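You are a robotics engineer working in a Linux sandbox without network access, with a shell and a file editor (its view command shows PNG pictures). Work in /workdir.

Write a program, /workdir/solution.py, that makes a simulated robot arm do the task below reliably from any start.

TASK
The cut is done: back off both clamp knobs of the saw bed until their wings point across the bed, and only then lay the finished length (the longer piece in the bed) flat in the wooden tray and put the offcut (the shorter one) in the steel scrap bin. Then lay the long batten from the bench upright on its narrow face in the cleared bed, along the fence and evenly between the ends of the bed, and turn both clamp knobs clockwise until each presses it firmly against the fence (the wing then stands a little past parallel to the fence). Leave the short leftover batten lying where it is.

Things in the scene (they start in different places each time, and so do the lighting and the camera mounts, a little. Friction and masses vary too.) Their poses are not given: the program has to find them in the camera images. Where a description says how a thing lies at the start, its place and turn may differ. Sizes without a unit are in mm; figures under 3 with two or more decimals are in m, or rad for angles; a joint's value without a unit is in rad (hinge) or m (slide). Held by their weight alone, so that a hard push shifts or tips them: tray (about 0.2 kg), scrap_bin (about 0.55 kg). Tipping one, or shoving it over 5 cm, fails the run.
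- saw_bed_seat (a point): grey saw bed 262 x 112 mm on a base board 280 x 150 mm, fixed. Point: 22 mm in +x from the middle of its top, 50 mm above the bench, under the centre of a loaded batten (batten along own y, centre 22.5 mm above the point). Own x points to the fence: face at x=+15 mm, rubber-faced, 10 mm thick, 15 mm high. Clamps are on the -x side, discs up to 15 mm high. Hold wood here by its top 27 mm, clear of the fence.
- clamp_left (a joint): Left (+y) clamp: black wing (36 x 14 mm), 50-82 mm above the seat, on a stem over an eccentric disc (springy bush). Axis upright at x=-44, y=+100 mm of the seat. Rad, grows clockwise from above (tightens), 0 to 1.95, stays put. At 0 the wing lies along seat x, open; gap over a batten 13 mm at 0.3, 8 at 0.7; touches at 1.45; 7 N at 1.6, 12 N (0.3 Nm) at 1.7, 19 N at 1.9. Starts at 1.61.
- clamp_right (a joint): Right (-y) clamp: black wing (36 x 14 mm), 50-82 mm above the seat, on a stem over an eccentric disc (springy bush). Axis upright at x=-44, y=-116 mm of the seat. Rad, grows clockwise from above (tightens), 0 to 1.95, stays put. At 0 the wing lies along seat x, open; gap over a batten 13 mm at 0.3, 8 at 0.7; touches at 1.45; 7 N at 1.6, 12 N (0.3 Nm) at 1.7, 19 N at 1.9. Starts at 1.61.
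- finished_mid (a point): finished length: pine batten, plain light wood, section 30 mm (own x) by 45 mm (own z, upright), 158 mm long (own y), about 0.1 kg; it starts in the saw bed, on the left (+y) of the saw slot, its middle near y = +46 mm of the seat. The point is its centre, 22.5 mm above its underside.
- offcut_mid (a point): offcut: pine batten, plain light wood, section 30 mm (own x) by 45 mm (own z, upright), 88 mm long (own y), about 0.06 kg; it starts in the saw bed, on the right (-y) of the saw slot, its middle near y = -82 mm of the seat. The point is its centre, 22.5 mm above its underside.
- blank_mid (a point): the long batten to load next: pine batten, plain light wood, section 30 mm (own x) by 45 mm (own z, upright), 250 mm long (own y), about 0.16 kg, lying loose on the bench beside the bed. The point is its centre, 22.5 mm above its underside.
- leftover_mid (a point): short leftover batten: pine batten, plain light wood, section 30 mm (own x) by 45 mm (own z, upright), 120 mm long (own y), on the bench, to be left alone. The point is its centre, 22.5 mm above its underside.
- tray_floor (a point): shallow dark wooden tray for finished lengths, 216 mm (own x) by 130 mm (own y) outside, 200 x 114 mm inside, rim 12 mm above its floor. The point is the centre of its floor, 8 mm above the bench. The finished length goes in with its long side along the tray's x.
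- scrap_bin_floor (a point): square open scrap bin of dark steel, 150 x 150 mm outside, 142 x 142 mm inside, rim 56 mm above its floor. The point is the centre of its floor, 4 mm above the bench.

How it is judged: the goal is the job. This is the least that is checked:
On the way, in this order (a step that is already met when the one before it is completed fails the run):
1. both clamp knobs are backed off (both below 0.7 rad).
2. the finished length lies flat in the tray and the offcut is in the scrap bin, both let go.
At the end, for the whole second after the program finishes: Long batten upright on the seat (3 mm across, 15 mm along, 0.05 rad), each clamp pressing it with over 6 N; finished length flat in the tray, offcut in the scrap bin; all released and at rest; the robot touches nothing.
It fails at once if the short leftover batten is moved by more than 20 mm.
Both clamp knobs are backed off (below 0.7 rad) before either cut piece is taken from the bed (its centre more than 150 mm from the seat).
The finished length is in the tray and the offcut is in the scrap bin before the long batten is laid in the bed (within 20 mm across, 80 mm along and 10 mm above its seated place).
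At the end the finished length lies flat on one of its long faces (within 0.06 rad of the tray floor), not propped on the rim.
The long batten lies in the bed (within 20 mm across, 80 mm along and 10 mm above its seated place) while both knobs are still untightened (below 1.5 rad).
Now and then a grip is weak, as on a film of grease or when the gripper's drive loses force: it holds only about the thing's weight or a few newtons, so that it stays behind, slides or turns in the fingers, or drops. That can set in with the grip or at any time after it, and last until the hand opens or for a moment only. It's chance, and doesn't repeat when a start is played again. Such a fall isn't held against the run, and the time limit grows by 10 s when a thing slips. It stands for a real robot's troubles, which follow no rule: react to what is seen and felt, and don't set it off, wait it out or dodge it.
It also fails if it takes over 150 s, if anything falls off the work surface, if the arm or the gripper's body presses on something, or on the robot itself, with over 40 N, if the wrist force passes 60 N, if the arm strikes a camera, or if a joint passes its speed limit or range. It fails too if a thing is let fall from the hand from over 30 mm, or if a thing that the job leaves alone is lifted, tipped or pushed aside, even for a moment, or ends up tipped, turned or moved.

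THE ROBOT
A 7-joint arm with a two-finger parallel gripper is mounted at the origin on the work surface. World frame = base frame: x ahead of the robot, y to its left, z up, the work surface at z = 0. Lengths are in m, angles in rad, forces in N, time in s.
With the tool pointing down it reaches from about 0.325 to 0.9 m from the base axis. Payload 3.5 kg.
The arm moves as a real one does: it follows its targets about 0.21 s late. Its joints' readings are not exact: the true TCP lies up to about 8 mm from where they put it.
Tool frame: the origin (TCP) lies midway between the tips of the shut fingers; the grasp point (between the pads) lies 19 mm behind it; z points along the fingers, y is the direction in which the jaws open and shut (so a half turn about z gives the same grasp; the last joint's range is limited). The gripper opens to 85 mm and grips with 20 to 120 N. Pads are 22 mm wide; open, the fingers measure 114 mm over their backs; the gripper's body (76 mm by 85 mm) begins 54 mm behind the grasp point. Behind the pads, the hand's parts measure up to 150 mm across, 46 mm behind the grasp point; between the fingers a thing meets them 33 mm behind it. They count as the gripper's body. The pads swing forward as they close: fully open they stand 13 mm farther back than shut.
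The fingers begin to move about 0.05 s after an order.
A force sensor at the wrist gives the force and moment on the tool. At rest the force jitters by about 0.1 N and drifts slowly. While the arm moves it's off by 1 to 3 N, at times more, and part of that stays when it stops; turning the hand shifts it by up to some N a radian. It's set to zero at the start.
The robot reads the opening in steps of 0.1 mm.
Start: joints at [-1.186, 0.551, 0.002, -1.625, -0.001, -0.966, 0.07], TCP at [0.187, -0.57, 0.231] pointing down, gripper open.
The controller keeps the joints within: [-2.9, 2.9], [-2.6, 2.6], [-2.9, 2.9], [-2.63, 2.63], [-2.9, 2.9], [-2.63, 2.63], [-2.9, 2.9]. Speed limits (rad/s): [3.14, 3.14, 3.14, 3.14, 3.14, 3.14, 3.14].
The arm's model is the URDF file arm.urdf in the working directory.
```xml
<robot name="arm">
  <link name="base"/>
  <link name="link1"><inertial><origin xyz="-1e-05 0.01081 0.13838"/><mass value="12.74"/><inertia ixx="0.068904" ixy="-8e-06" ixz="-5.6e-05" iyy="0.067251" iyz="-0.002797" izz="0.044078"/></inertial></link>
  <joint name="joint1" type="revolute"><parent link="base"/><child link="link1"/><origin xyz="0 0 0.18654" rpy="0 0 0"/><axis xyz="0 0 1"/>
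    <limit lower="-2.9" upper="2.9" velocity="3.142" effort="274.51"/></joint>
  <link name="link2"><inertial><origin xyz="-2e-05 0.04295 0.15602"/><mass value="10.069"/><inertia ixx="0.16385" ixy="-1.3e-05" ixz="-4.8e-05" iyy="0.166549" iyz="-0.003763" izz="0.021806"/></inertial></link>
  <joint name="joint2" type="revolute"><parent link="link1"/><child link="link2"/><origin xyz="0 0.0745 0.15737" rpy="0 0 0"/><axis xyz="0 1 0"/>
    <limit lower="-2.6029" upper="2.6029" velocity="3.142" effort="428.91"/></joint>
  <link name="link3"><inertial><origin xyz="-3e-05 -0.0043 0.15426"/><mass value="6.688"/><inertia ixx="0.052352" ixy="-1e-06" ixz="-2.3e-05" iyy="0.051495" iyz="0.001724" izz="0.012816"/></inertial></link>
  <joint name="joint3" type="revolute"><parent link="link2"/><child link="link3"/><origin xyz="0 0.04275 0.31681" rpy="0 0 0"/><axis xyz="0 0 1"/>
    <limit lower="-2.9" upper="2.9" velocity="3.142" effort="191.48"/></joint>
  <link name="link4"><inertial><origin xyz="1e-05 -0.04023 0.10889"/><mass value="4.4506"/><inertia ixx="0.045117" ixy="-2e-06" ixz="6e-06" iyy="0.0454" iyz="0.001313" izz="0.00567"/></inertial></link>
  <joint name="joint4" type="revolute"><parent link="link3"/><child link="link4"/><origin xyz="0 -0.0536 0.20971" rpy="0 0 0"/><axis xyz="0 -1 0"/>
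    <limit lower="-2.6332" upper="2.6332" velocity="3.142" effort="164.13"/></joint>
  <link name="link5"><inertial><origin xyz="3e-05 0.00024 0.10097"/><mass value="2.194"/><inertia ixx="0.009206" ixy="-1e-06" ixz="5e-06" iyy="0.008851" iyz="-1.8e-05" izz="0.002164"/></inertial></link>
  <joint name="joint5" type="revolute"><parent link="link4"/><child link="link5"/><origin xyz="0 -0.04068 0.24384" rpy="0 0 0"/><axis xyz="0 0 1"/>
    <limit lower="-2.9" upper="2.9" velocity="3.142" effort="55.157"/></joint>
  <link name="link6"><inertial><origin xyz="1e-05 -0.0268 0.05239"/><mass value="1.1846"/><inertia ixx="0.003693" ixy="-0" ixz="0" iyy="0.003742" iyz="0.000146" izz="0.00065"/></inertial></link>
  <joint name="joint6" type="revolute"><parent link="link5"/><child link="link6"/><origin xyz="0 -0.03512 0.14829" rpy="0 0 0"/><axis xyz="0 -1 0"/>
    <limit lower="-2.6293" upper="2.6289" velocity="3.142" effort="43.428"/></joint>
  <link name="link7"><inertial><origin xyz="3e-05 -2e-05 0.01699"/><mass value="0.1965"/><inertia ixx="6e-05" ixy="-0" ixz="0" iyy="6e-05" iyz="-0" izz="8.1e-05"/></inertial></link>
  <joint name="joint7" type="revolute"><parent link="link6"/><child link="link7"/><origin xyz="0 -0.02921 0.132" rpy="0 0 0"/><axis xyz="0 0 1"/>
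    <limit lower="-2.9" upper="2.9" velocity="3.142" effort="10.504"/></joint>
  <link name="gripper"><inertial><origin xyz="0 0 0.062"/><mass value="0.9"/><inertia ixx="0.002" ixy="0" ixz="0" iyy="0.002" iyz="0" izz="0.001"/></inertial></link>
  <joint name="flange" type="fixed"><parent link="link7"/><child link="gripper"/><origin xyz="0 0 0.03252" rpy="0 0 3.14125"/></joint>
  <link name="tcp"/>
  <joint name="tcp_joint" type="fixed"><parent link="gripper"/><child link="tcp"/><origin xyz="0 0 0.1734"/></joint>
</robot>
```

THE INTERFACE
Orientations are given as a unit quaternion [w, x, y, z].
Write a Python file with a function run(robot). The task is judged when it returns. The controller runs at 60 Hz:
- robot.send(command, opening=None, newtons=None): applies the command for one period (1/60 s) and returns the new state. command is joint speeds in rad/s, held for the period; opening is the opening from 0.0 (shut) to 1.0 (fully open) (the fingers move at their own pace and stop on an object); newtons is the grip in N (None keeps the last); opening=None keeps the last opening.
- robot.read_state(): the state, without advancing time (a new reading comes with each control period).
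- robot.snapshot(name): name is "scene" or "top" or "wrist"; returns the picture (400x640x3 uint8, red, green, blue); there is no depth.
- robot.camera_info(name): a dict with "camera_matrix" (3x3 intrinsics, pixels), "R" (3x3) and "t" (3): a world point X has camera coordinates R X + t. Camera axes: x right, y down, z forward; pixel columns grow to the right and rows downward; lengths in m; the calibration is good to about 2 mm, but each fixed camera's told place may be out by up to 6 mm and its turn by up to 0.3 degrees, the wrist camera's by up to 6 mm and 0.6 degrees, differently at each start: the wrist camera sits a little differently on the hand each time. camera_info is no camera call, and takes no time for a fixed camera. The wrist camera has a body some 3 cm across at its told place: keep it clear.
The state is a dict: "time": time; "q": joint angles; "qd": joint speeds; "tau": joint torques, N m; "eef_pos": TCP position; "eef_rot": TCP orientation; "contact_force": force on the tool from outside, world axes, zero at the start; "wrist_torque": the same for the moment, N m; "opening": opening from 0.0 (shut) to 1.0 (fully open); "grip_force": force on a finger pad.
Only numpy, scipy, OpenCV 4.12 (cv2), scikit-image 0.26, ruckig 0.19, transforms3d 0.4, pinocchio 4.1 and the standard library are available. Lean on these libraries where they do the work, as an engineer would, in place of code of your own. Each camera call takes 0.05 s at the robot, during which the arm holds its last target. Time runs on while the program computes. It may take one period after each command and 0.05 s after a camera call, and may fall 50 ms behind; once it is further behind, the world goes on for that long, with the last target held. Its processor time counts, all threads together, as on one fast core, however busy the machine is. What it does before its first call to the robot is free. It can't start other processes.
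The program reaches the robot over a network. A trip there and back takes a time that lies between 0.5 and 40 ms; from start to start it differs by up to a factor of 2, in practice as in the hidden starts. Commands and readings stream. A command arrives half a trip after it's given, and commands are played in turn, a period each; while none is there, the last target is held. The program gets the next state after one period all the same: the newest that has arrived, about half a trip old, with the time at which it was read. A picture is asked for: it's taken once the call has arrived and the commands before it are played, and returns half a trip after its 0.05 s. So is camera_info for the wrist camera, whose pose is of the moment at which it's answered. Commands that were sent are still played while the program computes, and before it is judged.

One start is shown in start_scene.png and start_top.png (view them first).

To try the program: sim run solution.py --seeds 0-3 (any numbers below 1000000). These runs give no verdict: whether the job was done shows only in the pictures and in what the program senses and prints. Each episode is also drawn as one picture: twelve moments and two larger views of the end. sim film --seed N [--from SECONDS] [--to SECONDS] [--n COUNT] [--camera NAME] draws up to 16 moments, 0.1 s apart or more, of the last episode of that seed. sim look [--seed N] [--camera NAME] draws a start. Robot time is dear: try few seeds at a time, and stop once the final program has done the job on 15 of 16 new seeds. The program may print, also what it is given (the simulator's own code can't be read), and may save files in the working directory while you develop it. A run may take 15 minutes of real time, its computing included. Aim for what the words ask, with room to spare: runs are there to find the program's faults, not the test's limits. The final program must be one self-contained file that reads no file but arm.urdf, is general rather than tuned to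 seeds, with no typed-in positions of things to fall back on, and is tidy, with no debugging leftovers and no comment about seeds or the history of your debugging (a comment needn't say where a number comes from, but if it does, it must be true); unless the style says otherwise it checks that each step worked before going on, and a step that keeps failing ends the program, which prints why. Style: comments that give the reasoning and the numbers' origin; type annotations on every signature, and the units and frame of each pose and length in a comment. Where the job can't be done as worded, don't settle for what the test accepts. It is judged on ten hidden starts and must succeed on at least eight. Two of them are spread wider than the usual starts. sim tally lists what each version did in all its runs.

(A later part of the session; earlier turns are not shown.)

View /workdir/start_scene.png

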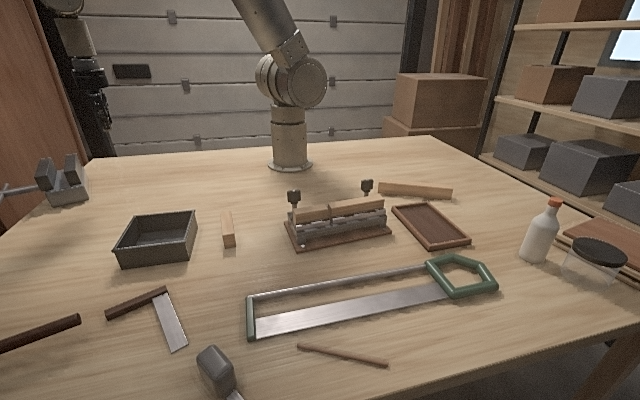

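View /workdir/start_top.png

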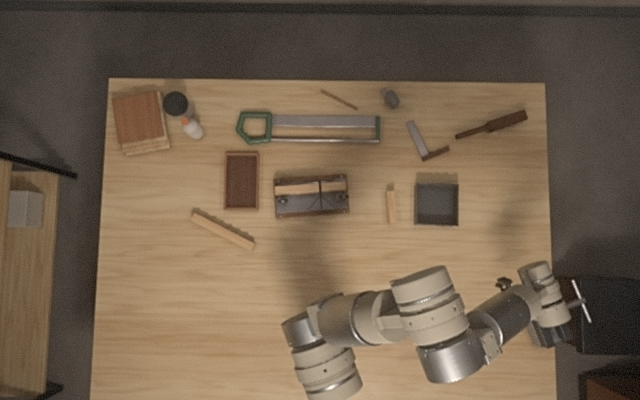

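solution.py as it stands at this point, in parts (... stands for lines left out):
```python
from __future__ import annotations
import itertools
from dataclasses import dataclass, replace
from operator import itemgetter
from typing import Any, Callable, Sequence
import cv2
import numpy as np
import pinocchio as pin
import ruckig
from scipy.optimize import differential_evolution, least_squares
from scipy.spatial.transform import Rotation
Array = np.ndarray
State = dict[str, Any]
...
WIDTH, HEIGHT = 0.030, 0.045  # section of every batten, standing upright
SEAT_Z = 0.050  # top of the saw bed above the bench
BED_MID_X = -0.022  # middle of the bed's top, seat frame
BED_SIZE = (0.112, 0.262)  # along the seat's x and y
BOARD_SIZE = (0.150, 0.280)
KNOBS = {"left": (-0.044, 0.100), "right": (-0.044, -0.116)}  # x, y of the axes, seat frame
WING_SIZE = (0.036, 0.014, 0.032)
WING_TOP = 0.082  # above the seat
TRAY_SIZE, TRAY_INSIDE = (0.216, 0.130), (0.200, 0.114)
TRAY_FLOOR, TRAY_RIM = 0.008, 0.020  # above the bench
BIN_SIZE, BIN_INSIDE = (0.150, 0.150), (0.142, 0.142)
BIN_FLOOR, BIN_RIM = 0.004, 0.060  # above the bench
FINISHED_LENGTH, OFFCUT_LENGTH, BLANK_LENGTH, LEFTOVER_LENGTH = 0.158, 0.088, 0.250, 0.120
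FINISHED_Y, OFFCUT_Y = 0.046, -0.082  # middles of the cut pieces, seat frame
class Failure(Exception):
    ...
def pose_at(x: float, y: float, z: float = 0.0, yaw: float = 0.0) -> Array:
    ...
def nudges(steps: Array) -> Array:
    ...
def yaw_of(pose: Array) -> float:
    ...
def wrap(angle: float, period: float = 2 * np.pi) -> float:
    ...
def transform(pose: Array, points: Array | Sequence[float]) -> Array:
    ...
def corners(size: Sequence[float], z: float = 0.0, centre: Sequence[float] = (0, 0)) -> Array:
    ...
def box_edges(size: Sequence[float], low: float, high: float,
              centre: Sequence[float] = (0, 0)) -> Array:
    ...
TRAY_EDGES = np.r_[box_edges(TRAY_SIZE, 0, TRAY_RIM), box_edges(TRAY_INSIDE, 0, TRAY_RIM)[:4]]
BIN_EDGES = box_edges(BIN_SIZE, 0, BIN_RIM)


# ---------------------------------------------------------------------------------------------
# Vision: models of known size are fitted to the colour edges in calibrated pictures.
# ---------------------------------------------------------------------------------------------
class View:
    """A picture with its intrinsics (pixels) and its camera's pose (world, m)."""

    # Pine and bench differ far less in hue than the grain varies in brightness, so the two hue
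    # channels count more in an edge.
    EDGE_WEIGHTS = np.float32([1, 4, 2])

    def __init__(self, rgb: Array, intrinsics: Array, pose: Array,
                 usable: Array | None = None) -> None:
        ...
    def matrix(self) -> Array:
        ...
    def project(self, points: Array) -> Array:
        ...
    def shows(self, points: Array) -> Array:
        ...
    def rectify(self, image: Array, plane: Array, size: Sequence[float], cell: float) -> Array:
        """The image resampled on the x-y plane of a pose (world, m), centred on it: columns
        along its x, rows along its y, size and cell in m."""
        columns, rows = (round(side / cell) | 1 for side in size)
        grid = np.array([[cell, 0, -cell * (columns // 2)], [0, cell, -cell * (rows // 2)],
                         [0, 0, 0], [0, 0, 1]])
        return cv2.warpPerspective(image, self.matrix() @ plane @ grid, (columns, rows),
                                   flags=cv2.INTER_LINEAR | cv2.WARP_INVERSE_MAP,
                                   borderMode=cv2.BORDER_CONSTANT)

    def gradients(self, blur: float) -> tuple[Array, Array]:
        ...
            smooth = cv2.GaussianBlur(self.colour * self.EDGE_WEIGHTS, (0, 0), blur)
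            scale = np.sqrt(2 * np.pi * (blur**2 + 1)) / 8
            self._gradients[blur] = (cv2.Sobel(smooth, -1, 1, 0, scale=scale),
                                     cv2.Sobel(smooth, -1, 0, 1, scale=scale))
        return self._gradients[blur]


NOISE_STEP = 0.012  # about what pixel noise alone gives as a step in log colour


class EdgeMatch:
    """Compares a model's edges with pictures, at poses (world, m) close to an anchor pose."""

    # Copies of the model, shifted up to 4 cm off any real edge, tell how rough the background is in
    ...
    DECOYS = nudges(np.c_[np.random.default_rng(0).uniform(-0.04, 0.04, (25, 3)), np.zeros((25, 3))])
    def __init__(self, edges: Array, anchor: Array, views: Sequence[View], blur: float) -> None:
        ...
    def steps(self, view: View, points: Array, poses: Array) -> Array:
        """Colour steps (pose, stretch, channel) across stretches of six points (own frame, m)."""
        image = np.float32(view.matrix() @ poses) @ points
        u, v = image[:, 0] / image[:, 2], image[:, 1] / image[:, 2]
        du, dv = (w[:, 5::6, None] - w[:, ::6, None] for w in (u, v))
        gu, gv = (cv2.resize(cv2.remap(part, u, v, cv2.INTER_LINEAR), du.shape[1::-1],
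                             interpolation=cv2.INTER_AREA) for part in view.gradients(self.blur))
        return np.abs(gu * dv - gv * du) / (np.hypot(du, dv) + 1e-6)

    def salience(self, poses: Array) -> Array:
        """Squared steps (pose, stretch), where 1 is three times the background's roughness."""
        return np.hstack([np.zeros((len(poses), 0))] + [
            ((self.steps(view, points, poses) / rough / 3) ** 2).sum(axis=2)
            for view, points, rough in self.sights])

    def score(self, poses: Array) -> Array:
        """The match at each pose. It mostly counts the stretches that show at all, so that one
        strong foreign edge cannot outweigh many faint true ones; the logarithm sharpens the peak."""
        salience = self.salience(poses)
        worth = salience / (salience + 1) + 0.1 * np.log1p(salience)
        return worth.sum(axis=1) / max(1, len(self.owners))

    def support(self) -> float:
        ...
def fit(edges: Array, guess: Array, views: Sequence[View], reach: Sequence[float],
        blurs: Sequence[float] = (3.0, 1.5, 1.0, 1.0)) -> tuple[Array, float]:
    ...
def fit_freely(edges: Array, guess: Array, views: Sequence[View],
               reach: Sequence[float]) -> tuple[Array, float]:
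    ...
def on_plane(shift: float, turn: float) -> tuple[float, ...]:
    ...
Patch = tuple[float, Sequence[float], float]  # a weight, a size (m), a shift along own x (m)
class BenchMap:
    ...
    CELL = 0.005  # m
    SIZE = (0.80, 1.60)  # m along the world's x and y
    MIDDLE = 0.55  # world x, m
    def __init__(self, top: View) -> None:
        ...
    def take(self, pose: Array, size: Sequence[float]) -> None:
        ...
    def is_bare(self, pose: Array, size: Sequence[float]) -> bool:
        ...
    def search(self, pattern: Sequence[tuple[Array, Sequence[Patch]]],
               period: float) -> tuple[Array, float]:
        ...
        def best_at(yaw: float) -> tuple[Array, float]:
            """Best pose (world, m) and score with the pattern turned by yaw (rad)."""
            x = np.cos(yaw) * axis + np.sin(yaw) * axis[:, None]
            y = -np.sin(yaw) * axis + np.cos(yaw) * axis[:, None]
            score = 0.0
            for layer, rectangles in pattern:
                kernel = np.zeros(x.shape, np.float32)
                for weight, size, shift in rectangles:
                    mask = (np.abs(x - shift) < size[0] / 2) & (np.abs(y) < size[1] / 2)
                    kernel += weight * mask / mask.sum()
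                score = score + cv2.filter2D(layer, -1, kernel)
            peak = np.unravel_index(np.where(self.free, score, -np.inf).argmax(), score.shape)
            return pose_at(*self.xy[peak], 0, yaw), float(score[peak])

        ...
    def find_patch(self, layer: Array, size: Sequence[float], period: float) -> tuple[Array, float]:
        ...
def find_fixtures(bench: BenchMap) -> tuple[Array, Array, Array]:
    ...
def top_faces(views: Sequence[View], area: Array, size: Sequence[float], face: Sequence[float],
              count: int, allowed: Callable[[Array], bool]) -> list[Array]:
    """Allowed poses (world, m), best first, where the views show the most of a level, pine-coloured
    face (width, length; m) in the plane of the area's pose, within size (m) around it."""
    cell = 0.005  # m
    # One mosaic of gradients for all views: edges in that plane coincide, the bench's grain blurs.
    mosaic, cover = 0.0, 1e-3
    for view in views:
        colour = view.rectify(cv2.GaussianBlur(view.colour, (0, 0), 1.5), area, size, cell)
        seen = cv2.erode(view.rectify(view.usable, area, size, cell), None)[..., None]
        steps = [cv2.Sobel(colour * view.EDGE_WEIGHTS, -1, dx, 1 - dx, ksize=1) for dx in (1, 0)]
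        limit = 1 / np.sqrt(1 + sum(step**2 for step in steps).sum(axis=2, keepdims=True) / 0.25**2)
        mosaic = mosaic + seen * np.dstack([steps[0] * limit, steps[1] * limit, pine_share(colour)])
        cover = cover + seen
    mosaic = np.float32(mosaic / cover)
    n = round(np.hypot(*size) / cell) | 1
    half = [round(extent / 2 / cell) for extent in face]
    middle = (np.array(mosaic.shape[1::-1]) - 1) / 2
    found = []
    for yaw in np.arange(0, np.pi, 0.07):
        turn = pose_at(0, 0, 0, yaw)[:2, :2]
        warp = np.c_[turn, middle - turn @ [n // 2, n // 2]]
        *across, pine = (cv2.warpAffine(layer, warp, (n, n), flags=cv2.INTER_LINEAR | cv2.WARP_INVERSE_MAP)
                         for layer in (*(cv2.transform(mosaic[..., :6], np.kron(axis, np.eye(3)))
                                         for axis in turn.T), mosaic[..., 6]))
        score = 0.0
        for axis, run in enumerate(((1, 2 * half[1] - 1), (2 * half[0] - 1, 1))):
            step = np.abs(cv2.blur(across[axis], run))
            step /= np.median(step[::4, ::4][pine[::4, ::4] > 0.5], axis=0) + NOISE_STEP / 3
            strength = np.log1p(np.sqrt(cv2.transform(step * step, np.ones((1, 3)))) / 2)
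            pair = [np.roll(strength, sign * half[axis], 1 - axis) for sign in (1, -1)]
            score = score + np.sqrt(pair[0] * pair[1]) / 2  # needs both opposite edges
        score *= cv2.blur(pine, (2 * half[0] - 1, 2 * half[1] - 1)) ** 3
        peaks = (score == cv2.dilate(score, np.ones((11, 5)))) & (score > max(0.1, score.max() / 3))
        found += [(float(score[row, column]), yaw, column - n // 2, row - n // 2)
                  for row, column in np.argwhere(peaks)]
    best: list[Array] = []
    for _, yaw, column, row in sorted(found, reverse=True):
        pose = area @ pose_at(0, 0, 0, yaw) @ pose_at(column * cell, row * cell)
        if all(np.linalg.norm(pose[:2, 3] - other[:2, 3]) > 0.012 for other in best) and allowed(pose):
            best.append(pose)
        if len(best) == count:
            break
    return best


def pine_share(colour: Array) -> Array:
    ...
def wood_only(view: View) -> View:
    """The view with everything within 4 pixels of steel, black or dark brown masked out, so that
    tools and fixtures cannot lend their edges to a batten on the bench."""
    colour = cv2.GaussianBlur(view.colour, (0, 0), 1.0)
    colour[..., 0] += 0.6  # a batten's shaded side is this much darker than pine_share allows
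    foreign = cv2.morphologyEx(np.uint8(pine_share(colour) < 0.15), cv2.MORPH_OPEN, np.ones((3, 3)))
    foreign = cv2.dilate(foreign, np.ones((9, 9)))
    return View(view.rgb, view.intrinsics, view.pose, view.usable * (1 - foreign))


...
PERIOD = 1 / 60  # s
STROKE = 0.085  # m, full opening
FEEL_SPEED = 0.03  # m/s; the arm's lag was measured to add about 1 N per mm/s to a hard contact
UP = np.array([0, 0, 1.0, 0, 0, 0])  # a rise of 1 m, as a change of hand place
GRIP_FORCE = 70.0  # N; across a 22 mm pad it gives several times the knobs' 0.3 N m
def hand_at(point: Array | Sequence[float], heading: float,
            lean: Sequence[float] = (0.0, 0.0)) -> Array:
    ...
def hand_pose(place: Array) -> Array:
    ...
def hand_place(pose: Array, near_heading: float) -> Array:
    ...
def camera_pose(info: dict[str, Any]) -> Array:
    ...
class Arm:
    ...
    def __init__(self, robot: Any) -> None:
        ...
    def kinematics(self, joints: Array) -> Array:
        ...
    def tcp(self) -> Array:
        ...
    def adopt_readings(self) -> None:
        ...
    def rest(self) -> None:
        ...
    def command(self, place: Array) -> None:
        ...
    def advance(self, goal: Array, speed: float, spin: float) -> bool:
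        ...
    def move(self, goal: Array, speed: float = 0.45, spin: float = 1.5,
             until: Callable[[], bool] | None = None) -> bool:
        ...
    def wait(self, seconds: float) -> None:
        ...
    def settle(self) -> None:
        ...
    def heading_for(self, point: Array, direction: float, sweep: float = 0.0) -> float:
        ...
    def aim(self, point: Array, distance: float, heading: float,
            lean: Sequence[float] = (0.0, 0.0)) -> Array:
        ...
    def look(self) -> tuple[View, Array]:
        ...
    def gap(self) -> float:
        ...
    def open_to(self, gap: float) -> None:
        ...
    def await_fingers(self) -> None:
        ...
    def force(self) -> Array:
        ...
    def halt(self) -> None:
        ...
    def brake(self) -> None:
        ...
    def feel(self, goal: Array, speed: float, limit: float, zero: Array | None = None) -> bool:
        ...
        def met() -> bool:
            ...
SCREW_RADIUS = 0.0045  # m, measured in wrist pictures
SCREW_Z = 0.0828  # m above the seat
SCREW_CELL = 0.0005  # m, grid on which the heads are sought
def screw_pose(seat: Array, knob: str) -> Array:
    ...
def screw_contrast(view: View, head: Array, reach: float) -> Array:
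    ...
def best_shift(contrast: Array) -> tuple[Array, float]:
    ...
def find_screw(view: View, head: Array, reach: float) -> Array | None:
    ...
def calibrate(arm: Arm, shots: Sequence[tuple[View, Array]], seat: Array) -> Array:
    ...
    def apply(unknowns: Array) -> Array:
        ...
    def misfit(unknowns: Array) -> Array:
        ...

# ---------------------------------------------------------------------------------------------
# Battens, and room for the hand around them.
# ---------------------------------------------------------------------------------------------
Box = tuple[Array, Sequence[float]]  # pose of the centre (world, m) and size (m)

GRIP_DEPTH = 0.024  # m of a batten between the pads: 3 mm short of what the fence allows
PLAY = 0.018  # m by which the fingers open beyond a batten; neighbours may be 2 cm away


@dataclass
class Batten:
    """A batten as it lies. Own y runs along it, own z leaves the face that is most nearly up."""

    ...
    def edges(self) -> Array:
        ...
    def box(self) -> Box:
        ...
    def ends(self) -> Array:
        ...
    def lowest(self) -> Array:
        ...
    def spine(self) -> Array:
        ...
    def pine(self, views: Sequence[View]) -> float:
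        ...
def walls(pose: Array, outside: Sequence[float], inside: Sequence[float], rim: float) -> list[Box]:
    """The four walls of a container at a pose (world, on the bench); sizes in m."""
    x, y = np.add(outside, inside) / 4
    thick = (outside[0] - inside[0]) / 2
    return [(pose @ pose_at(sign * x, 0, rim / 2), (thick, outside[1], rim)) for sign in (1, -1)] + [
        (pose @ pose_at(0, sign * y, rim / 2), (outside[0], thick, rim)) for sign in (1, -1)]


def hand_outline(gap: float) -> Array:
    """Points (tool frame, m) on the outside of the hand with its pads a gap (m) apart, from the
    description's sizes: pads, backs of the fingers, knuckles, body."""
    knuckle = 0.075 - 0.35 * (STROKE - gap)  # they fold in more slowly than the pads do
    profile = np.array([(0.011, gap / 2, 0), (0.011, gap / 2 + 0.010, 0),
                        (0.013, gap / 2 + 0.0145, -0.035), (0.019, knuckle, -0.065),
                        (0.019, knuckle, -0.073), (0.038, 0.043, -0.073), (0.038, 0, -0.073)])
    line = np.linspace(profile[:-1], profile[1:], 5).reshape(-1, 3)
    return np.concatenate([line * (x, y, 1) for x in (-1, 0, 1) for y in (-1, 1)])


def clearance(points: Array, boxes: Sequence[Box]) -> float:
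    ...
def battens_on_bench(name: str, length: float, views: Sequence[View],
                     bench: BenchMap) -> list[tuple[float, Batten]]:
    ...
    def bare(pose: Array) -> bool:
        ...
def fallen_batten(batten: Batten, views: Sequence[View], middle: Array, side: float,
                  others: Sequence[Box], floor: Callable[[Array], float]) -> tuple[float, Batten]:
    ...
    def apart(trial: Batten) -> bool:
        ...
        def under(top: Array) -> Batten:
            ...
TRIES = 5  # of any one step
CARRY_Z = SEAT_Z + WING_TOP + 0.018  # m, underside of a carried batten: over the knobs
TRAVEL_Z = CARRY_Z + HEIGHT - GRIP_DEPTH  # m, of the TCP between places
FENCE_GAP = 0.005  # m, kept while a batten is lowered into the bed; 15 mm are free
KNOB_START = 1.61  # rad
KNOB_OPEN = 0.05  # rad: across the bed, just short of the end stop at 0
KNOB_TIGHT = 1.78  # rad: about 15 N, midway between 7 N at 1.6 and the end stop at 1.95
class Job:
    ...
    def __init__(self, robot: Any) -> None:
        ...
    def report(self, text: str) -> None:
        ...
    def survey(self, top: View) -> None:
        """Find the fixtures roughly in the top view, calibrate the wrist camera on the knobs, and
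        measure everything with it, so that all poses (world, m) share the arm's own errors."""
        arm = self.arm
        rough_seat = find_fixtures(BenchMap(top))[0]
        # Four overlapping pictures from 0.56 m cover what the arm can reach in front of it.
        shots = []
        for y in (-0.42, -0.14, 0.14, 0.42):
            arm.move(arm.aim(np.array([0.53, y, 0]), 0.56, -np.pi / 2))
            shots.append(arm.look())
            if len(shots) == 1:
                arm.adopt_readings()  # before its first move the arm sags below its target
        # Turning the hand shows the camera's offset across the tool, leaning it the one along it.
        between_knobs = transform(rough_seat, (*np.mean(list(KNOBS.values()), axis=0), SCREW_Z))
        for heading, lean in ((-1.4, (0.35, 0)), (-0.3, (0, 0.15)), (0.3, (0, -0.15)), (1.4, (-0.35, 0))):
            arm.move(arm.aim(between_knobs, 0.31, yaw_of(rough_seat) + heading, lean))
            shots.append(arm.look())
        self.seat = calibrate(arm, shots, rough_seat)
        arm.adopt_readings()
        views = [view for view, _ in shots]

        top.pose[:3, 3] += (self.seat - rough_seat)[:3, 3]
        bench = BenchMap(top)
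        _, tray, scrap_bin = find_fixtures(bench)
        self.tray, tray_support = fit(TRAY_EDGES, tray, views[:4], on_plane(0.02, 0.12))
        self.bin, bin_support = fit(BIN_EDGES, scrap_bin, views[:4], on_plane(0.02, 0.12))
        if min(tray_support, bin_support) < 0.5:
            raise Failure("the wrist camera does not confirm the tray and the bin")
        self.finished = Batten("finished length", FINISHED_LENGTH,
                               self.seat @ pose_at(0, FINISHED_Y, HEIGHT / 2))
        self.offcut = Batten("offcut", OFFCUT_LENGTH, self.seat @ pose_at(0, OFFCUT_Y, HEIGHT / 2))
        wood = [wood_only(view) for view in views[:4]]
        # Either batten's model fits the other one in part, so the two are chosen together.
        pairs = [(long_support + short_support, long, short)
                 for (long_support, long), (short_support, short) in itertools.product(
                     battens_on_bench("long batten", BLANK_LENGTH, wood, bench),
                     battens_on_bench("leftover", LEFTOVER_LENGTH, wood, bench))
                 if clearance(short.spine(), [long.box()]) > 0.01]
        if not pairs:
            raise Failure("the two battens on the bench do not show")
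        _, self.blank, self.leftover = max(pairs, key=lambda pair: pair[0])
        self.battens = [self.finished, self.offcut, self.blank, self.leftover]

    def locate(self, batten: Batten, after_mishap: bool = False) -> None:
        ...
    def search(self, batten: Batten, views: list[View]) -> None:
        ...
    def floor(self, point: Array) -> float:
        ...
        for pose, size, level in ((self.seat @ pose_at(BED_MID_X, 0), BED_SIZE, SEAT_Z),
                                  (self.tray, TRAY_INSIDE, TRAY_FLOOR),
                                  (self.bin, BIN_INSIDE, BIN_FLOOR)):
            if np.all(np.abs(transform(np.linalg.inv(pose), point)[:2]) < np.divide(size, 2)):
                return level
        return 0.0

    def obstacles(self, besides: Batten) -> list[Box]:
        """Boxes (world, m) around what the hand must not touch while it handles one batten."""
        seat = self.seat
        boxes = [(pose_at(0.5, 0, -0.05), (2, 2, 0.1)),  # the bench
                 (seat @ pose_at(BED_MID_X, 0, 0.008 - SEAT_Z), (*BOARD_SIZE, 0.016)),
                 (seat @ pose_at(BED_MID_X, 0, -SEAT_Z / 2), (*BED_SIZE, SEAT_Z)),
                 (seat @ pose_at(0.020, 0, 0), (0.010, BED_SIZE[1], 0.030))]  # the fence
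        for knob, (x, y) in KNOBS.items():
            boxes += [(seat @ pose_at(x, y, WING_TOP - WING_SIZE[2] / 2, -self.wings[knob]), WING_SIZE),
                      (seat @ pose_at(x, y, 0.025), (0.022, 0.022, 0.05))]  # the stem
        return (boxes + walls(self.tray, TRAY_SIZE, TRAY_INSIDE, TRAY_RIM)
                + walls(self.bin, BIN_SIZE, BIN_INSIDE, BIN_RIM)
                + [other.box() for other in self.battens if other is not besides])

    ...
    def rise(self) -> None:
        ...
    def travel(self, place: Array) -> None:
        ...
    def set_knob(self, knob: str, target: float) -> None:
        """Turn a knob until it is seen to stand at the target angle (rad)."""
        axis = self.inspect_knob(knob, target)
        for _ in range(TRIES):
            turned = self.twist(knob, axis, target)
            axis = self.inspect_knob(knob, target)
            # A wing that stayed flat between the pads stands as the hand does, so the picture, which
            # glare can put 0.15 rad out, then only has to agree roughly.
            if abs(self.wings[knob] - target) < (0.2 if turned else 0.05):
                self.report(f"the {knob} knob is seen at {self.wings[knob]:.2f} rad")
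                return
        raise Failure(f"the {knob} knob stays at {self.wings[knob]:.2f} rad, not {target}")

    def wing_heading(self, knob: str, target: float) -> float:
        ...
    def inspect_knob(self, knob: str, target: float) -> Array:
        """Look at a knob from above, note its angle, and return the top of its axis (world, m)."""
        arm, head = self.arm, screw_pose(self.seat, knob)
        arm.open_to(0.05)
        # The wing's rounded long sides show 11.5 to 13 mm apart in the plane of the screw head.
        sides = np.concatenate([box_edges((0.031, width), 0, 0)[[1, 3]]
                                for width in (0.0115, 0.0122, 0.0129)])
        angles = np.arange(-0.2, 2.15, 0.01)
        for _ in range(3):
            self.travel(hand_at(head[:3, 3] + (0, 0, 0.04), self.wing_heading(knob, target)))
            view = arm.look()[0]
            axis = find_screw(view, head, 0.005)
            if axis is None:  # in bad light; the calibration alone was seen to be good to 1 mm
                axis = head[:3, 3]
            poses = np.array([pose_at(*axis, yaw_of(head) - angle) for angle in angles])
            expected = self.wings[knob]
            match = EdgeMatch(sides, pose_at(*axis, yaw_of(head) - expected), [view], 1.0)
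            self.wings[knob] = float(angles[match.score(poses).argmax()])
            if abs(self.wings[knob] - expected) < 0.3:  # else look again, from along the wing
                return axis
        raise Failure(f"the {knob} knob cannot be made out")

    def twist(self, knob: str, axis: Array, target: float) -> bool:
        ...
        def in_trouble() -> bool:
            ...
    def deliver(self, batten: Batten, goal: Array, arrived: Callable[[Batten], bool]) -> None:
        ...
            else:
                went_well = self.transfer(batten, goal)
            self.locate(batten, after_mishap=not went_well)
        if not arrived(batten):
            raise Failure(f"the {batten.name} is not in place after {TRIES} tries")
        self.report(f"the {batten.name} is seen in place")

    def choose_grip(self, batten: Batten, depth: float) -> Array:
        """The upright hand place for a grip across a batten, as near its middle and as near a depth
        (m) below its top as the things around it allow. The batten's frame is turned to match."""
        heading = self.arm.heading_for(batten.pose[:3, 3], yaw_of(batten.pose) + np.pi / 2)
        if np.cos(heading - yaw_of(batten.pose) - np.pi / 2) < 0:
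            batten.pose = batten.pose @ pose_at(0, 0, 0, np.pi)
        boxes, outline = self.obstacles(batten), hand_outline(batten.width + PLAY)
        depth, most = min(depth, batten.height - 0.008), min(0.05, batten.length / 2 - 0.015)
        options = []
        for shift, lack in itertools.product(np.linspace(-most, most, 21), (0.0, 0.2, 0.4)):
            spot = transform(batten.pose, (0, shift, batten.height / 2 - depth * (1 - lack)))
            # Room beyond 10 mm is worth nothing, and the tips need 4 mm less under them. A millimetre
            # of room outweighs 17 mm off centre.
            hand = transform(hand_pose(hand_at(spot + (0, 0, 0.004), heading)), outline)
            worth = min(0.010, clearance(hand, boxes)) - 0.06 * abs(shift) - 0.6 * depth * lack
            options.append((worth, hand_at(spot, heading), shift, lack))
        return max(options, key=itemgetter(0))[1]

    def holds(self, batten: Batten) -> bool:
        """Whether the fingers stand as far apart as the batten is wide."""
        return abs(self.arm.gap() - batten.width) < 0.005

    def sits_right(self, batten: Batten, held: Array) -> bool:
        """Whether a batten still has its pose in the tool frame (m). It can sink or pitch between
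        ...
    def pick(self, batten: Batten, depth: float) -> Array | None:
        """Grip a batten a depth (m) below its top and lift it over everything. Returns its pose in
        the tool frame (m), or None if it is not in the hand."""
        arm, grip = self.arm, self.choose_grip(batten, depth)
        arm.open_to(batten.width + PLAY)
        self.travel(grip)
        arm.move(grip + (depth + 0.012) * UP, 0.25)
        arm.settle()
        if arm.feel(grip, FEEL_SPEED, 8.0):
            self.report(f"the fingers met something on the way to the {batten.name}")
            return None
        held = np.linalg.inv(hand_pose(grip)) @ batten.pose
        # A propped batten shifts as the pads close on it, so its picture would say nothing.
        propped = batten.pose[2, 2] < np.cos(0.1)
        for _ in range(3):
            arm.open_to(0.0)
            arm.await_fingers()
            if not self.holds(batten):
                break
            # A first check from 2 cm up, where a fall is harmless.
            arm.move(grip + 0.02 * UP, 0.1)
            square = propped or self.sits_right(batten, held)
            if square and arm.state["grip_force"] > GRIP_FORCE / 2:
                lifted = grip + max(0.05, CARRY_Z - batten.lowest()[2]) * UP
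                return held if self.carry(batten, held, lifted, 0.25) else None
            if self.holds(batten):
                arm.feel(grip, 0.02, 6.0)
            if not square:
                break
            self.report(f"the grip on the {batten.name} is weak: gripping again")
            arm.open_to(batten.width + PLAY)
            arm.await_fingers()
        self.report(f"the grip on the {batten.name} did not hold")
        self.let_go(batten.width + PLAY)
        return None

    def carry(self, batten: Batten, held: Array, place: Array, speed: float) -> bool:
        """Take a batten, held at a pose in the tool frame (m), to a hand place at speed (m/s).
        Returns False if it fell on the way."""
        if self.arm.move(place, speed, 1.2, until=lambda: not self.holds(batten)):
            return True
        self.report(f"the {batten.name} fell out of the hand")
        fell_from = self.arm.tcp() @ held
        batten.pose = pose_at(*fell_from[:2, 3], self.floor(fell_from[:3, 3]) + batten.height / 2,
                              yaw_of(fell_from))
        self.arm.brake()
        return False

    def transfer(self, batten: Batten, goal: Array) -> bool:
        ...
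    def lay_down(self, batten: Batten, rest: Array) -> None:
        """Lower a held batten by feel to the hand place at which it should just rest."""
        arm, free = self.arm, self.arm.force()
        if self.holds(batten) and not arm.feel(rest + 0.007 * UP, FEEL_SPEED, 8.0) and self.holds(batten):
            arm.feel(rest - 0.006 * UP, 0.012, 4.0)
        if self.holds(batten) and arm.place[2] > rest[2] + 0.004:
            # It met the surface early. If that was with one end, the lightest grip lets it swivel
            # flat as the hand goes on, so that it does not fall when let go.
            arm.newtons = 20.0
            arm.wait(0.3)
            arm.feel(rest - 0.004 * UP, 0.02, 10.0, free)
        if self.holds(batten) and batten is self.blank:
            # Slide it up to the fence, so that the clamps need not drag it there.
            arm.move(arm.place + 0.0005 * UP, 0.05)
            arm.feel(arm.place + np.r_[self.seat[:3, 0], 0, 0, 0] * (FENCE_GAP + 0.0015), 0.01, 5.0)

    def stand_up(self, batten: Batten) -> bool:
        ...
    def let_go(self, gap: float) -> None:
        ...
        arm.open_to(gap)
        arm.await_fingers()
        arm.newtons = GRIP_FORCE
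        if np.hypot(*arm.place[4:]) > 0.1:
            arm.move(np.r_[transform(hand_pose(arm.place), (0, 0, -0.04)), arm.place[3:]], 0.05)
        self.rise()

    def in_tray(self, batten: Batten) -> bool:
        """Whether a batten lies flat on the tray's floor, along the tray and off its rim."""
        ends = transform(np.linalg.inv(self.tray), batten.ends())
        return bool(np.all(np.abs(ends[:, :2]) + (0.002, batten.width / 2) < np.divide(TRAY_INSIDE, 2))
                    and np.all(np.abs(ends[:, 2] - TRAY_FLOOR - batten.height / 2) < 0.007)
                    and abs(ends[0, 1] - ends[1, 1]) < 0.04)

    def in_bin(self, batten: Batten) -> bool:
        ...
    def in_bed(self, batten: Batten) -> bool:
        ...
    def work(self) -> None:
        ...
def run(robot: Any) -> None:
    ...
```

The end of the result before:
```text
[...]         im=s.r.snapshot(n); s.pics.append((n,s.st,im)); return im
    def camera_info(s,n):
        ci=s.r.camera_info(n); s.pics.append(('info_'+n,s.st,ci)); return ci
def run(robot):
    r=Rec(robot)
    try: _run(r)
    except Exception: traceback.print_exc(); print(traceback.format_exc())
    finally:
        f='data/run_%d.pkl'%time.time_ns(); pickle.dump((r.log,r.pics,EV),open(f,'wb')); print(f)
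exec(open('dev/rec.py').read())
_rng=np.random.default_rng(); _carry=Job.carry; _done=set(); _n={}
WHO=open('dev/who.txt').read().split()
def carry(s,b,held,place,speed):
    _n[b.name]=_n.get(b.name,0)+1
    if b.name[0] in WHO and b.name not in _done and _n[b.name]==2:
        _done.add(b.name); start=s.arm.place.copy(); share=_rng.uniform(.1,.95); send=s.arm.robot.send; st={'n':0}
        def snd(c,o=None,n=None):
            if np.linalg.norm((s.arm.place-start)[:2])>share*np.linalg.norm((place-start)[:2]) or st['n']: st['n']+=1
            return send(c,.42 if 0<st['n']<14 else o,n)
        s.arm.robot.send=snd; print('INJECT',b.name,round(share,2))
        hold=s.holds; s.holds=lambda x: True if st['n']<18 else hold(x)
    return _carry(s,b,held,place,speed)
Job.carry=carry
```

```bash
cd /workdir && cp solution.py dev/solution_pre.py && cat > dev/e30.py <<'EOF'
exec(open('dev/ed.py').read())
s='''"""Unload a saw bed, sort the cut pieces, then load and clamp the next batten.

The top camera gives the rough places of the bed, the tray and the bin. The wrist camera is then
calibrated, together with the joints' errors, on the screw heads of the two knobs, and measures
everything that is touched. Each step is checked by picture, finger gap or wrist force and repeated
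if it did not work; one that keeps failing ends the program, which prints why.

Lengths are in m, angles in rad, forces in N. "World" is the arm's base frame, with the bench at
z = 0; the seat frame has x towards the fence, y along the bed and z up.
"""
'''+s
sub("seed=0)","rng=0)")
sub("NOISE_STEP = 0.012  # about what pixel noise alone gives as a step in log colour",
    "NOISE_STEP = 0.012  # log colour; a floor for roughness, so that smooth areas show no edges")
sub('''            # A wing that stayed flat between the pads stands as the hand does, so the picture, which
            # glare can put 0.15 rad out, then only has to agree roughly.
''','''            # A wing that stayed flat between the pads stands as the hand does, so the picture,
            # which can be 0.15 rad out, then only has to agree roughly.
''')
sub("colour[..., 0] += 0.6  # a batten's shaded side is this much darker than pine_share allows",
    "colour[..., 0] += 0.6  # lets a batten's shaded side pass, which pine_share finds too dark")
sub("# they fold in more slowly than the pads do","# assumed to fold in more slowly than the pads")
sub("arm.adopt_readings()  # before its first move the arm sags below its target",
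    "arm.adopt_readings()  # at the start the arm rested some mrad off its target")

# room for the fingers
sub("PLAY = 0.018  # m by which the fingers open beyond a batten; neighbours may be 2 cm away",
    "PLAY = 0.018  # m by which the fingers open beyond a batten, or half that in a tight spot")
rep("    def choose_grip(","    def holds(",'''    def choose_grip(self, batten: Batten, depth: float) -> tuple[Array, float]:
        """The upright hand place and the finger gap (m) for a grip across a batten, as near its
        middle and as near a depth (m) below its top as the things around it allow. The batten's
        frame is turned to match."""
        heading = self.arm.heading_for(batten.pose[:3, 3], yaw_of(batten.pose) + np.pi / 2)
        if np.cos(heading - yaw_of(batten.pose) - np.pi / 2) < 0:
            batten.pose = batten.pose @ pose_at(0, 0, 0, np.pi)
        boxes = self.obstacles(batten)
        depth, most = min(depth, batten.height - 0.008), min(0.065, batten.length / 2 - 0.015)
        options = []
        for play in (PLAY, PLAY / 2):
            outline = hand_outline(batten.width + play)
            for shift, lack in itertools.product(np.linspace(-most, most, 21), (0.0, 0.2, 0.4)):
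                spot = transform(batten.pose, (0, shift, batten.height / 2 - depth * (1 - lack)))
                # Room beyond 10 mm is worth nothing, and the tips need 4 mm less under them.
                # A millimetre of room outweighs 17 mm off centre.
                hand = transform(hand_pose(hand_at(spot + (0, 0, 0.004), heading)), outline)
                cost = 0.06 * abs(shift) + 0.6 * depth * lack + 0.35 * (PLAY - play)
                options.append((min(0.010, clearance(hand, boxes)) - cost,
                                hand_at(spot, heading), batten.width + play))
        return max(options, key=itemgetter(0))[1:]

    def sidestep(self, batten: Batten) -> Array:
        """The change of hand place that takes a batten from under the knobs' wings, if it fell
        there, so that it can rise."""
        sides = transform(batten.pose, [(x * batten.width, y * batten.length, 0) for x in (-.5, .5)
                                        for y in np.linspace(-0.5, 0.5, 25)])
        sides[:, 2] = SEAT_Z + WING_TOP - WING_SIZE[2] / 2
        across = pose_at(0, 0, 0, yaw_of(batten.pose))[:3, 0]
        step = max((0, 0.006, -0.006, 0.012, -0.012), key=lambda shift: min(
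            0.002, clearance(sides + shift * across, list(map(self.wing_box, KNOBS)))))
        return np.r_[step * across, 0, 0, 0]

''')
sub('''        for knob, (x, y) in KNOBS.items():
            boxes += [(seat @ pose_at(x, y, WING_TOP - WING_SIZE[2] / 2, -self.wings[knob]), WING_SIZE),
                      (seat @ pose_at(x, y, 0.025), (0.022, 0.022, 0.05))]  # the stem
''','''        for knob, (x, y) in KNOBS.items():
            stem = (seat @ pose_at(x, y, 0.025), (0.022, 0.022, 0.05))
            boxes += [stem, self.wing_box(knob)]
''')
sub('''    def obstacles(self''','''    def wing_box(self, knob: str) -> Box:
        """The room that a knob's wing takes (world, m)."""
        middle = pose_at(*KNOBS[knob], WING_TOP - WING_SIZE[2] / 2, -self.wings[knob])
        return self.seat @ middle, WING_SIZE

    def obstacles(self''')
sub('''        arm, grip = self.arm, self.choose_grip(batten, depth)
        arm.open_to(batten.width + PLAY)
''','''        arm, (grip, gap) = self.arm, self.choose_grip(batten, depth)
        arm.open_to(gap)
''')
rep('''        for _ in range(3):
            arm.open_to(0.0)
            arm.await_fingers()
            if not self.holds''','''    def carry(''','''        raised = grip + self.sidestep(batten) + 0.02 * UP
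        for _ in range(3):
            arm.open_to(0.0)
            arm.await_fingers()
            if not self.holds(batten):
                break
            # The first 2 cm go by feel, in case it is caught. From there a fall is still harmless.
            caught = np.any(raised[:2] != grip[:2]) and arm.feel(raised - 0.02 * UP, 0.02, 12.0)
            caught = caught or arm.feel(raised, 0.04, 12.0)
            square = not caught and (propped or self.sits_right(batten, held))
            if square and arm.state["grip_force"] > GRIP_FORCE / 2:
                lifted = raised + max(0.03, CARRY_Z - 0.02 - batten.lowest()[2]) * UP
                return held if self.carry(batten, held, lifted, 0.25) else None
            if self.holds(batten):
                arm.feel(grip, 0.02, 6.0)
            if not square:
                break
            self.report(f"the grip on the {batten.name} is weak: gripping again")
            arm.open_to(gap)
            arm.await_fingers()
        self.report(f"the grip on the {batten.name} did not hold")
        self.let_go(gap)
        return None

''')
sub("(-.5, .5)","(-0.5, 0.5)")
save()
EOF
python3 dev/e30.py; awk 'length>100{print FILENAME":"FNR": "$0}' solution.py; python3 -m pyflakes solution.py 2>&1 | head; cat dev/fuzz.py | head -60; ls data | head -80
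```

```text
solution.py:173:     DECOYS = nudges(np.c_[np.random.default_rng(0).uniform(-0.04, 0.04, (25, 3)), np.zeros((25, 3))])
solution.py:180:         share = np.concatenate([(np.arange(6 * n) + 0.5) / (6 * n) for n in parts]).reshape(-1, 6, 1)
solution.py:214:         strong foreign edge cannot outweigh many faint true ones; the logarithm sharpens the peak."""
solution.py:307:         """Best pose (world, m, on the bench) and score of a pattern: layers, each with patches whose
solution.py:380:         *across, pine = (cv2.warpAffine(layer, warp, (n, n), flags=cv2.INTER_LINEAR | cv2.WARP_INVERSE_MAP)
solution.py:397:         if all(np.linalg.norm(pose[:2, 3] - other[:2, 3]) > 0.012 for other in best) and allowed(pose):
solution.py:409:             * np.clip((red - 0.03) / 0.05, 0, 1) * np.clip((0.62 * yellow + 0.2 - red) / 0.06, 0, 1))
solution.py:584:         return View(rgb, self.intrinsics, self.tcp() @ self.mount, usable), np.array(self.state["q"])
solution.py:791:                                       for x in (-0.3, 0, 0.3) for y in np.linspace(-0.45, 0.45, 12)])
solution.py:803:     return [(pose @ pose_at(sign * x, 0, rim / 2), (thick, outside[1], rim)) for sign in (1, -1)] + [
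solution.py:827:     """Places on the free bench where an upright batten of a length (m) may be, with their support."""
solution.py:835:         batten.pose, support = fit(batten.edges(), batten.pose, views, (0.008, 0.02, 0, 0, 0, 0.06), (1.5, 1.0, 1.0))
solution.py:856:             return replace(batten, pose=top @ pose_at(0, 0, -height / 2), width=width, height=height)
solution.py:919:         for heading, lean in ((-1.4, (0.35, 0)), (-0.3, (0, 0.15)), (0.3, (0, -0.15)), (1.4, (-0.35, 0))):
solution.py:956:         inwards = -np.sign(centre[:2] @ (along[1], -along[0])) * np.sign(np.hypot(*centre[:2]) - 0.44)
solution.py:984:             support, found = fallen_batten(batten, views, pose_at(*last[:2]), 0.4 + 1.5 * abs(aside),
solution.py:988:                 self.report(f"the {batten.name} is found {np.linalg.norm((found.pose[:3, 3] - last)[:2]):.3f} m"
solution.py:1159:         sides = transform(batten.pose, [(x * batten.width, y * batten.length, 0) for x in (-0.5, 0.5)
solution.py:1180:         sides = np.concatenate([box_edges((batten.width - 0.0007, end - start), 0, batten.height / 2,
solution.py:1270:         if self.holds(batten) and not arm.feel(rest + 0.007 * UP, FEEL_SPEED, 8.0) and self.holds(batten):
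solution.py:1288:         # It balances at atan(45 / 30) = 0.98 rad. Much past that the hand would reach the bench, and
solution.py:1293:         # It is laid pointing at the base, off to the side, with the hand leaning away from the work:
solution.py:1311:         batten.pose = spot @ pose_at(centre[0, 0], centre[1, 1] + side * WIDTH / 2, HEIGHT / 2, np.pi / 2)
solution.py:1328:         return bool(np.all(np.abs(ends[:, :2]) + (0.002, batten.width / 2) < np.divide(TRAY_INSIDE, 2))
exec(open('dev/bench.py').read())
import io,contextlib,collections
d0=pickle.load(open('data/cal019.pkl','rb')); rng=np.random.default_rng(int(sys.argv[1]))
class Kin:
    def __init__(s): s.q=np.array([-1.186,0.551,0.002,-1.625,0,-0.966,0.07]); s.o=1.; s.t=0; s.q6=-9; s.v=0; s.q7=0; s.w=.03
    def read_state(s): return dict(q=s.q.copy(),opening=max(s.o,s.w/.085),time=s.t,contact_force=np.zeros(3),wrist_torque=np.zeros(3),grip_force=70.)
    def send(s,v,o,n):
        s.q+=v/60; s.o=o; s.t+=1/60; s.q6=max(s.q6,abs(s.q[2])); s.v=max(s.v,abs(v).max()); s.q7=max(s.q7,abs(s.q[6])); return s.read_state()
    def camera_info(s,n):
        m=pin.buildModelFromUrdf('arm.urdf'); d=m.createData(); pin.framesForwardKinematics(m,d,s.q); T=np.linalg.inv(d.oMf[m.getFrameId('tcp')].homogeneous@d0['mount']); return dict(camera_matrix=d0['K'],R=T[:3,:3],t=T[:3,3])
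Arm.look=lambda s:(None,None)
fit=lambda e,g,*a:(g,1.); Batten.pine=lambda *a:1.; Job.sits_right=lambda *a:True
fallen_batten=lambda b,*a:(1.,b)
def spot(): 
    while 1:
        x,y=rng.uniform(.3,.72),rng.uniform(-.6,.6)
        if .335<np.hypot(x,y)<.84: return x,y
for it in range(int(sys.argv[2])):
    r=Kin(); j=Job.__new__(Job); arm=j.arm=Arm(r); arm.joint_error=rng.normal(0,.003,7); arm.adopt_readings(); j.wings=dict.fromkeys(KNOBS,1.61); j.torques=dict.fromkeys(KNOBS,0.)
    j.seat=pose_at(rng.uniform(.42,.72),rng.uniform(-.22,.22),.05,rng.uniform(-.45,.45)); j.tray=pose_at(*spot(),0,rng.uniform(-.6,.6)); j.bin=pose_at(*spot(),0,rng.uniform(-3,3))
    j.finished=Batten('f',.158,j.seat@pose_at(0,.046,.0225)); j.offcut=Batten('o',.088,j.seat@pose_at(0,-.082,.0225)); j.blank=Batten('b',.25,pose_at(*spot(),.0225,rng.uniform(-3,3))); j.battens=[j.finished,j.offcut,j.blank]; b0=j.blank.pose[:2,3].copy(); st='cal'; worst={}
    def mark(n):
        global st; worst[st]=(round(float(r.q6),2),round(float(r.v),2),round(float(r.q7),2)); r.q6=-9; r.v=0; r.q7=0; st=n
    try:
      with contextlib.redirect_stdout(io.StringIO()):
        for y in (-0.42, -0.14, 0.14, 0.42): arm.move(arm.aim(np.array([0.53, y, 0]), 0.56, -np.pi / 2))
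        for heading, lean in ((-1.4, (0.35, 0)), (-0.3, (0, 0.15)), (0.3, (0, -0.15)), (1.4, (-0.35, 0))): arm.move(arm.aim(transform(j.seat,(-.044,-.008,.083)), 0.31, yaw_of(j.seat) + heading, lean))
        def knobs(t):
            r.w=.0125
            for k in KNOBS:
                h=screw_pose(j.seat,k)[:3,3]; j.travel(hand_at(h+(0,0,.04),j.wing_heading(k,t))); j.twist(k,h,t)
            r.w=.0285
        mark('knob'); knobs(.05)
        mark('f'); j.locate(j.finished); j.transfer(j.finished,j.tray@pose_at(0,0,.008,np.pi/2)); j.locate(j.finished,it%2==0)
        mark('o'); j.locate(j.offcut); j.transfer(j.offcut,j.bin); j.locate(j.offcut)
        mark('b'); j.locate(j.blank,it%2==1)
        if it%3==0:
            mark('up'); j.blank.width,j.blank.height=.045,.03; j.blank.pose[2,3]=.015; r.w=.043; j.stand_up(j.blank); r.w=.0285; j.locate(j.blank); mark('b2')
        j.transfer(j.blank,j.seat); j.locate(j.blank); mark('knob2'); knobs(1.78); mark('brake')
        for k in range(5):
            n=[0,rng.integers(1,90)]
            def u(): n[0]+=1; return n[0]>n[1]
            if not arm.move(hand_at((*spot(),.17),0),.3,1.2,u): arm.brake()
      bad={k:v for k,v in worst.items() if v[0]>.15 or v[1]>2.55 or v[2]>2.75}
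      if bad: print(it,bad,j.seat[:2,3],j.tray[:2,3],j.bin[:2,3],b0)
    except Exception as e: print(it,'FAIL',st,str(e)[:80],r.q,arm.place,j.seat[:2,3],b0)
cal005.pkl
cal006.pkl
cal007.pkl
cal013.pkl
cal014.pkl
cal019.pkl
cal020.pkl
fixed000.pkl
fixed001.pkl
fixed002.pkl
fixed003.pkl
fixed004.pkl
fixed005.pkl
fixed006.pkl
fixed007.pkl
fixed008.pkl
fixed009.pkl
fixed010.pkl
fixed011.pkl
fixed012.pkl
fixed013.pkl
fixed014.pkl
fixed015.pkl
fixed016.pkl
fixed017.pkl
fixed018.pkl
fixed019.pkl
fixed020.pkl
fixed021.pkl
fixed022.pkl
fixed023.pkl
probe_17992138273.pkl
probe_17992138276.pkl
run000.pkl
run001.pkl
run002.pkl
run003.pkl
run004.pkl
run005.pkl
run006.pkl
run007.pkl
run008.pkl
run009.pkl
run010.pkl
run011.pkl
run012.pkl
run013.pkl
run014.pkl
run015.pkl
run016.pkl
run017.pkl
run018.pkl
run019.pkl
```

```bash
cd /workdir && cat > dev/e31.py <<'EOF'
exec(open('dev/ed.py').read())
sub("DECOYS = nudges(np.c_[np.random.default_rng(0).uniform(-0.04, 0.04, (25, 3)), np.zeros((25, 3))])",
    "DECOYS = nudges(np.c_[np.random.default_rng(0).uniform(-0.04, 0.04, (25, 3)),\n                          np.zeros((25, 3))])")
sub("        share = np.concatenate([(np.arange(6 * n) + 0.5) / (6 * n) for n in parts]).reshape(-1, 6, 1)\n",
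    "        share = np.concatenate([(np.arange(6 * n) + 0.5) / (6 * n) for n in parts])\n        share = share.reshape(-1, 6, 1)\n")
sub('''        """The match at each pose. It mostly counts the stretches that show at all, so that one
        strong foreign edge cannot outweigh many faint true ones; the logarithm sharpens the peak."""''',
'''        """The match at each pose (world, m). It mostly counts the stretches that show at all, so
        that one strong foreign edge cannot outweigh many faint true ones; the logarithm sharpens
        the peak."""''')
sub('''        """Best pose (world, m, on the bench) and score of a pattern: layers, each with patches whose
        weighted means add up''','''        """Best pose (world, m, on the bench) and score of a pattern: layers, each with patches
        whose weighted means add up''')
rep("        *across, pine = (cv2.warpAffine","        score = 0.0\n        for axis, run",'''        layers = [cv2.transform(mosaic[..., :6], np.kron(axis, np.eye(3))) for axis in turn.T]
        *across, pine = (cv2.warpAffine(layer, warp, (n, n), flags=RESAMPLE)
                         for layer in (*layers, mosaic[..., 6]))
''')
sub('''(columns, rows),
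                                   flags=cv2.INTER_LINEAR | cv2.WARP_INVERSE_MAP,
                                   borderMode=cv2.BORDER_CONSTANT)''','''(columns, rows),
                                   flags=RESAMPLE, borderMode=cv2.BORDER_CONSTANT)''')
sub('''class View:''','''RESAMPLE = cv2.INTER_LINEAR | cv2.WARP_INVERSE_MAP  # warps are given from output to input


class View:''')
sub('''        if all(np.linalg.norm(pose[:2, 3] - other[:2, 3]) > 0.012 for other in best) and allowed(pose):
''','''        new = all(np.linalg.norm(pose[:2, 3] - other[:2, 3]) > 0.012 for other in best)
        if new and allowed(pose):
''')
sub('''            * np.clip((red - 0.03) / 0.05, 0, 1) * np.clip(''','''            * np.clip((red - 0.03) / 0.05, 0, 1)
            * np.clip(''')
sub('''        return View(rgb, self.intrinsics, self.tcp() @ self.mount, usable), np.array(self.state["q"])''',
'''        view = View(rgb, self.intrinsics, self.tcp() @ self.mount, usable)
        return view, np.array(self.state["q"])''')
sub('''                                      for x in (-0.3, 0, 0.3) for y in np.linspace(-0.45''','''                                      for x in (-0.3, 0, 0.3)
                                      for y in np.linspace(-0.45''')
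rep("    return [(pose @ pose_at(sign * x, 0, rim / 2)","\n\ndef hand_outline",'''    return [(pose @ pose_at(sign * dx, sign * dy, rim / 2), (*size, rim)) for sign in (1, -1)
            for dx, dy, size in ((x, 0, (thick, outside[1])), (0, y, (outside[0], thick)))]
''')
sub('''"""Places on the free bench where an upright batten of a length (m) may be, with their support."""''',
    '''"""Where an upright batten of a length (m) may lie on the free bench, and the supports."""''')
sub('''batten.pose, views, (0.008, 0.02, 0, 0, 0, 0.06), (1.5''','''batten.pose, views,
                                   (0.008, 0.02, 0, 0, 0, 0.06), (1.5''')
sub('''            return replace(batten, pose=top @ pose_at(0, 0, -height / 2), width=width, height=height)''',
'''            return Batten(batten.name, batten.length, top @ pose_at(0, 0, -height / 2),
                          width, height)''')
sub('''(-0.3, (0, 0.15)), (0.3, (0, -0.15))''','''(-0.3, (0, 0.15)),
                              (0.3, (0, -0.15))''')
sub('''        inwards = -np.sign(centre[:2] @ (along[1], -along[0])) * np.sign(np.hypot(*centre[:2]) - 0.44)
''','''        inwards = -np.sign(centre[:2] @ (along[1], -along[0]) * (np.hypot(*centre[:2]) - 0.44))
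''')
sub('''pose_at(*last[:2]), 0.4 + 1.5 * abs(aside),
                                           self.obstacles(batten), self.floor)''','''pose_at(*last[:2]),
                                           0.4 + 1.5 * abs(aside), self.obstacles(batten),
                                           self.floor)''')
rep('''                self.report(f"the {batten.name} is found''','''                return\n''','''                away = np.linalg.norm((found.pose[:3, 3] - last)[:2])
                self.report(f"the {batten.name} is found {away:.3f} m from where it was expected")
''')
sub('''y * batten.length, 0) for x in (-0.5, 0.5)
                                        for y in''','''y * batten.length, 0)
                                        for x in (-0.5, 0.5) for y in''')
sub('''        sides = np.concatenate([box_edges((batten.width - 0.0007, end - start), 0, batten.height / 2,
                                          (0, (start''','''        sides = np.concatenate([box_edges((batten.width - 0.0007, end - start), 0,
                                          batten.height / 2, (0, (start''')
sub('''        if self.holds(batten) and not arm.feel(rest + 0.007 * UP, FEEL_SPEED, 8.0) and self.holds(batten):
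''','''        early = self.holds(batten) and arm.feel(rest + 0.007 * UP, FEEL_SPEED, 8.0)
        if self.holds(batten) and not early:
''')
sub('''Much past that the hand would reach the bench, and
        # it is held''','''Much past that the hand would reach the bench,
        # and it is held''')
sub('''with the hand leaning away from the work:
        # sideways''','''with the hand leaning away from the
        # work: sideways''')
sub('''        batten.pose = spot @ pose_at(centre[0, 0], centre[1, 1] + side * WIDTH / 2, HEIGHT / 2, np.pi / 2)''',
'''        batten.pose = spot @ pose_at(centre[0, 0], centre[1, 1] + side * WIDTH / 2, HEIGHT / 2,
                                     np.pi / 2)''')
sub('''        return bool(np.all(np.abs(ends[:, :2]) + (0.002, batten.width / 2) < np.divide(TRAY_INSIDE, 2))
''','''        room = np.divide(TRAY_INSIDE, 2) - (0.002, batten.width / 2)
        return bool(np.all(np.abs(ends[:, :2]) < room)
''')
# units and frames on the remaining poses
sub('''    def in_tray(''','''    def in_tray(''')
sub('''        """Lower a held batten by feel to the hand place at which it should just rest."""''',
    '''        """Lower a held batten by feel to the hand place (world, m) at which it should just rest."""''')
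sub('''        """Squared steps (pose, stretch), where 1 is three times the background's roughness."""''',
    '''        """Squared steps (pose, stretch) at poses (world, m); 1 is thrice the roughness."""''')
sub('''        """Colour steps (pose, stretch, channel) across stretches of six points (own frame, m)."""''',
    '''        """Colour steps (pose, stretch, channel) across stretches of six points (own frame, m)
        put at each of the poses (world, m)."""''')
save()
EOF
python3 dev/e31.py; awk 'length>100{print FILENAME":"FNR": "$0}' solution.py
cat > dev/chk.py <<'EOF'
import ast,re,pickle,glob
src=open('solution.py').read(); t=ast.parse(src)
for n in ast.walk(t):
    if isinstance(n,ast.FunctionDef):
        miss=[a.arg for a in n.args.args if a.annotation is None and a.arg!='self']
        if miss or n.returns is None: print('annot',n.name,miss)
        if len(re.findall(r'\b'+n.name+r'\b',src))<2: print('unused',n.name)
names={n.id for n in ast.walk(t) if isinstance(n,ast.Name) and isinstance(n.ctx,ast.Store)}|{a.asname or a.name for n in ast.walk(t) if isinstance(n,(ast.Import,ast.ImportFrom)) for a in n.names}
load={n.id for n in ast.walk(t) if isinstance(n,ast.Name) and isinstance(n.ctx,ast.Load)}
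print('never read',names-load)
d=pickle.load(open('data/fixed000.pkl','rb')); print(type(d), d.keys() if isinstance(d,dict) else [type(x) for x in d])
EOF
python3 dev/chk.py; python3 dev/fuzz.py 1 24
```

```text
never read {'annotations', 'EDGE_WEIGHTS', 'CELL', 'SIZE', '_', 'MIDDLE', 'DECOYS'}
<class 'dict'> dict_keys(['top', 'scene'])
5 {'b': (0.0, 2.6, 2.14)} [ 0.513 -0.046] [0.385 0.586] [0.451 0.17 ] [0.46  0.005]
7 {'o': (0.0, 2.6, 2.23)} [ 0.434 -0.143] [ 0.526 -0.059] [0.701 0.356] [ 0.309 -0.458]
9 {'b': (0.0, 2.6, 2.39)} [0.709 0.064] [0.447 0.306] [ 0.37  -0.267] [ 0.534 -0.001]
```

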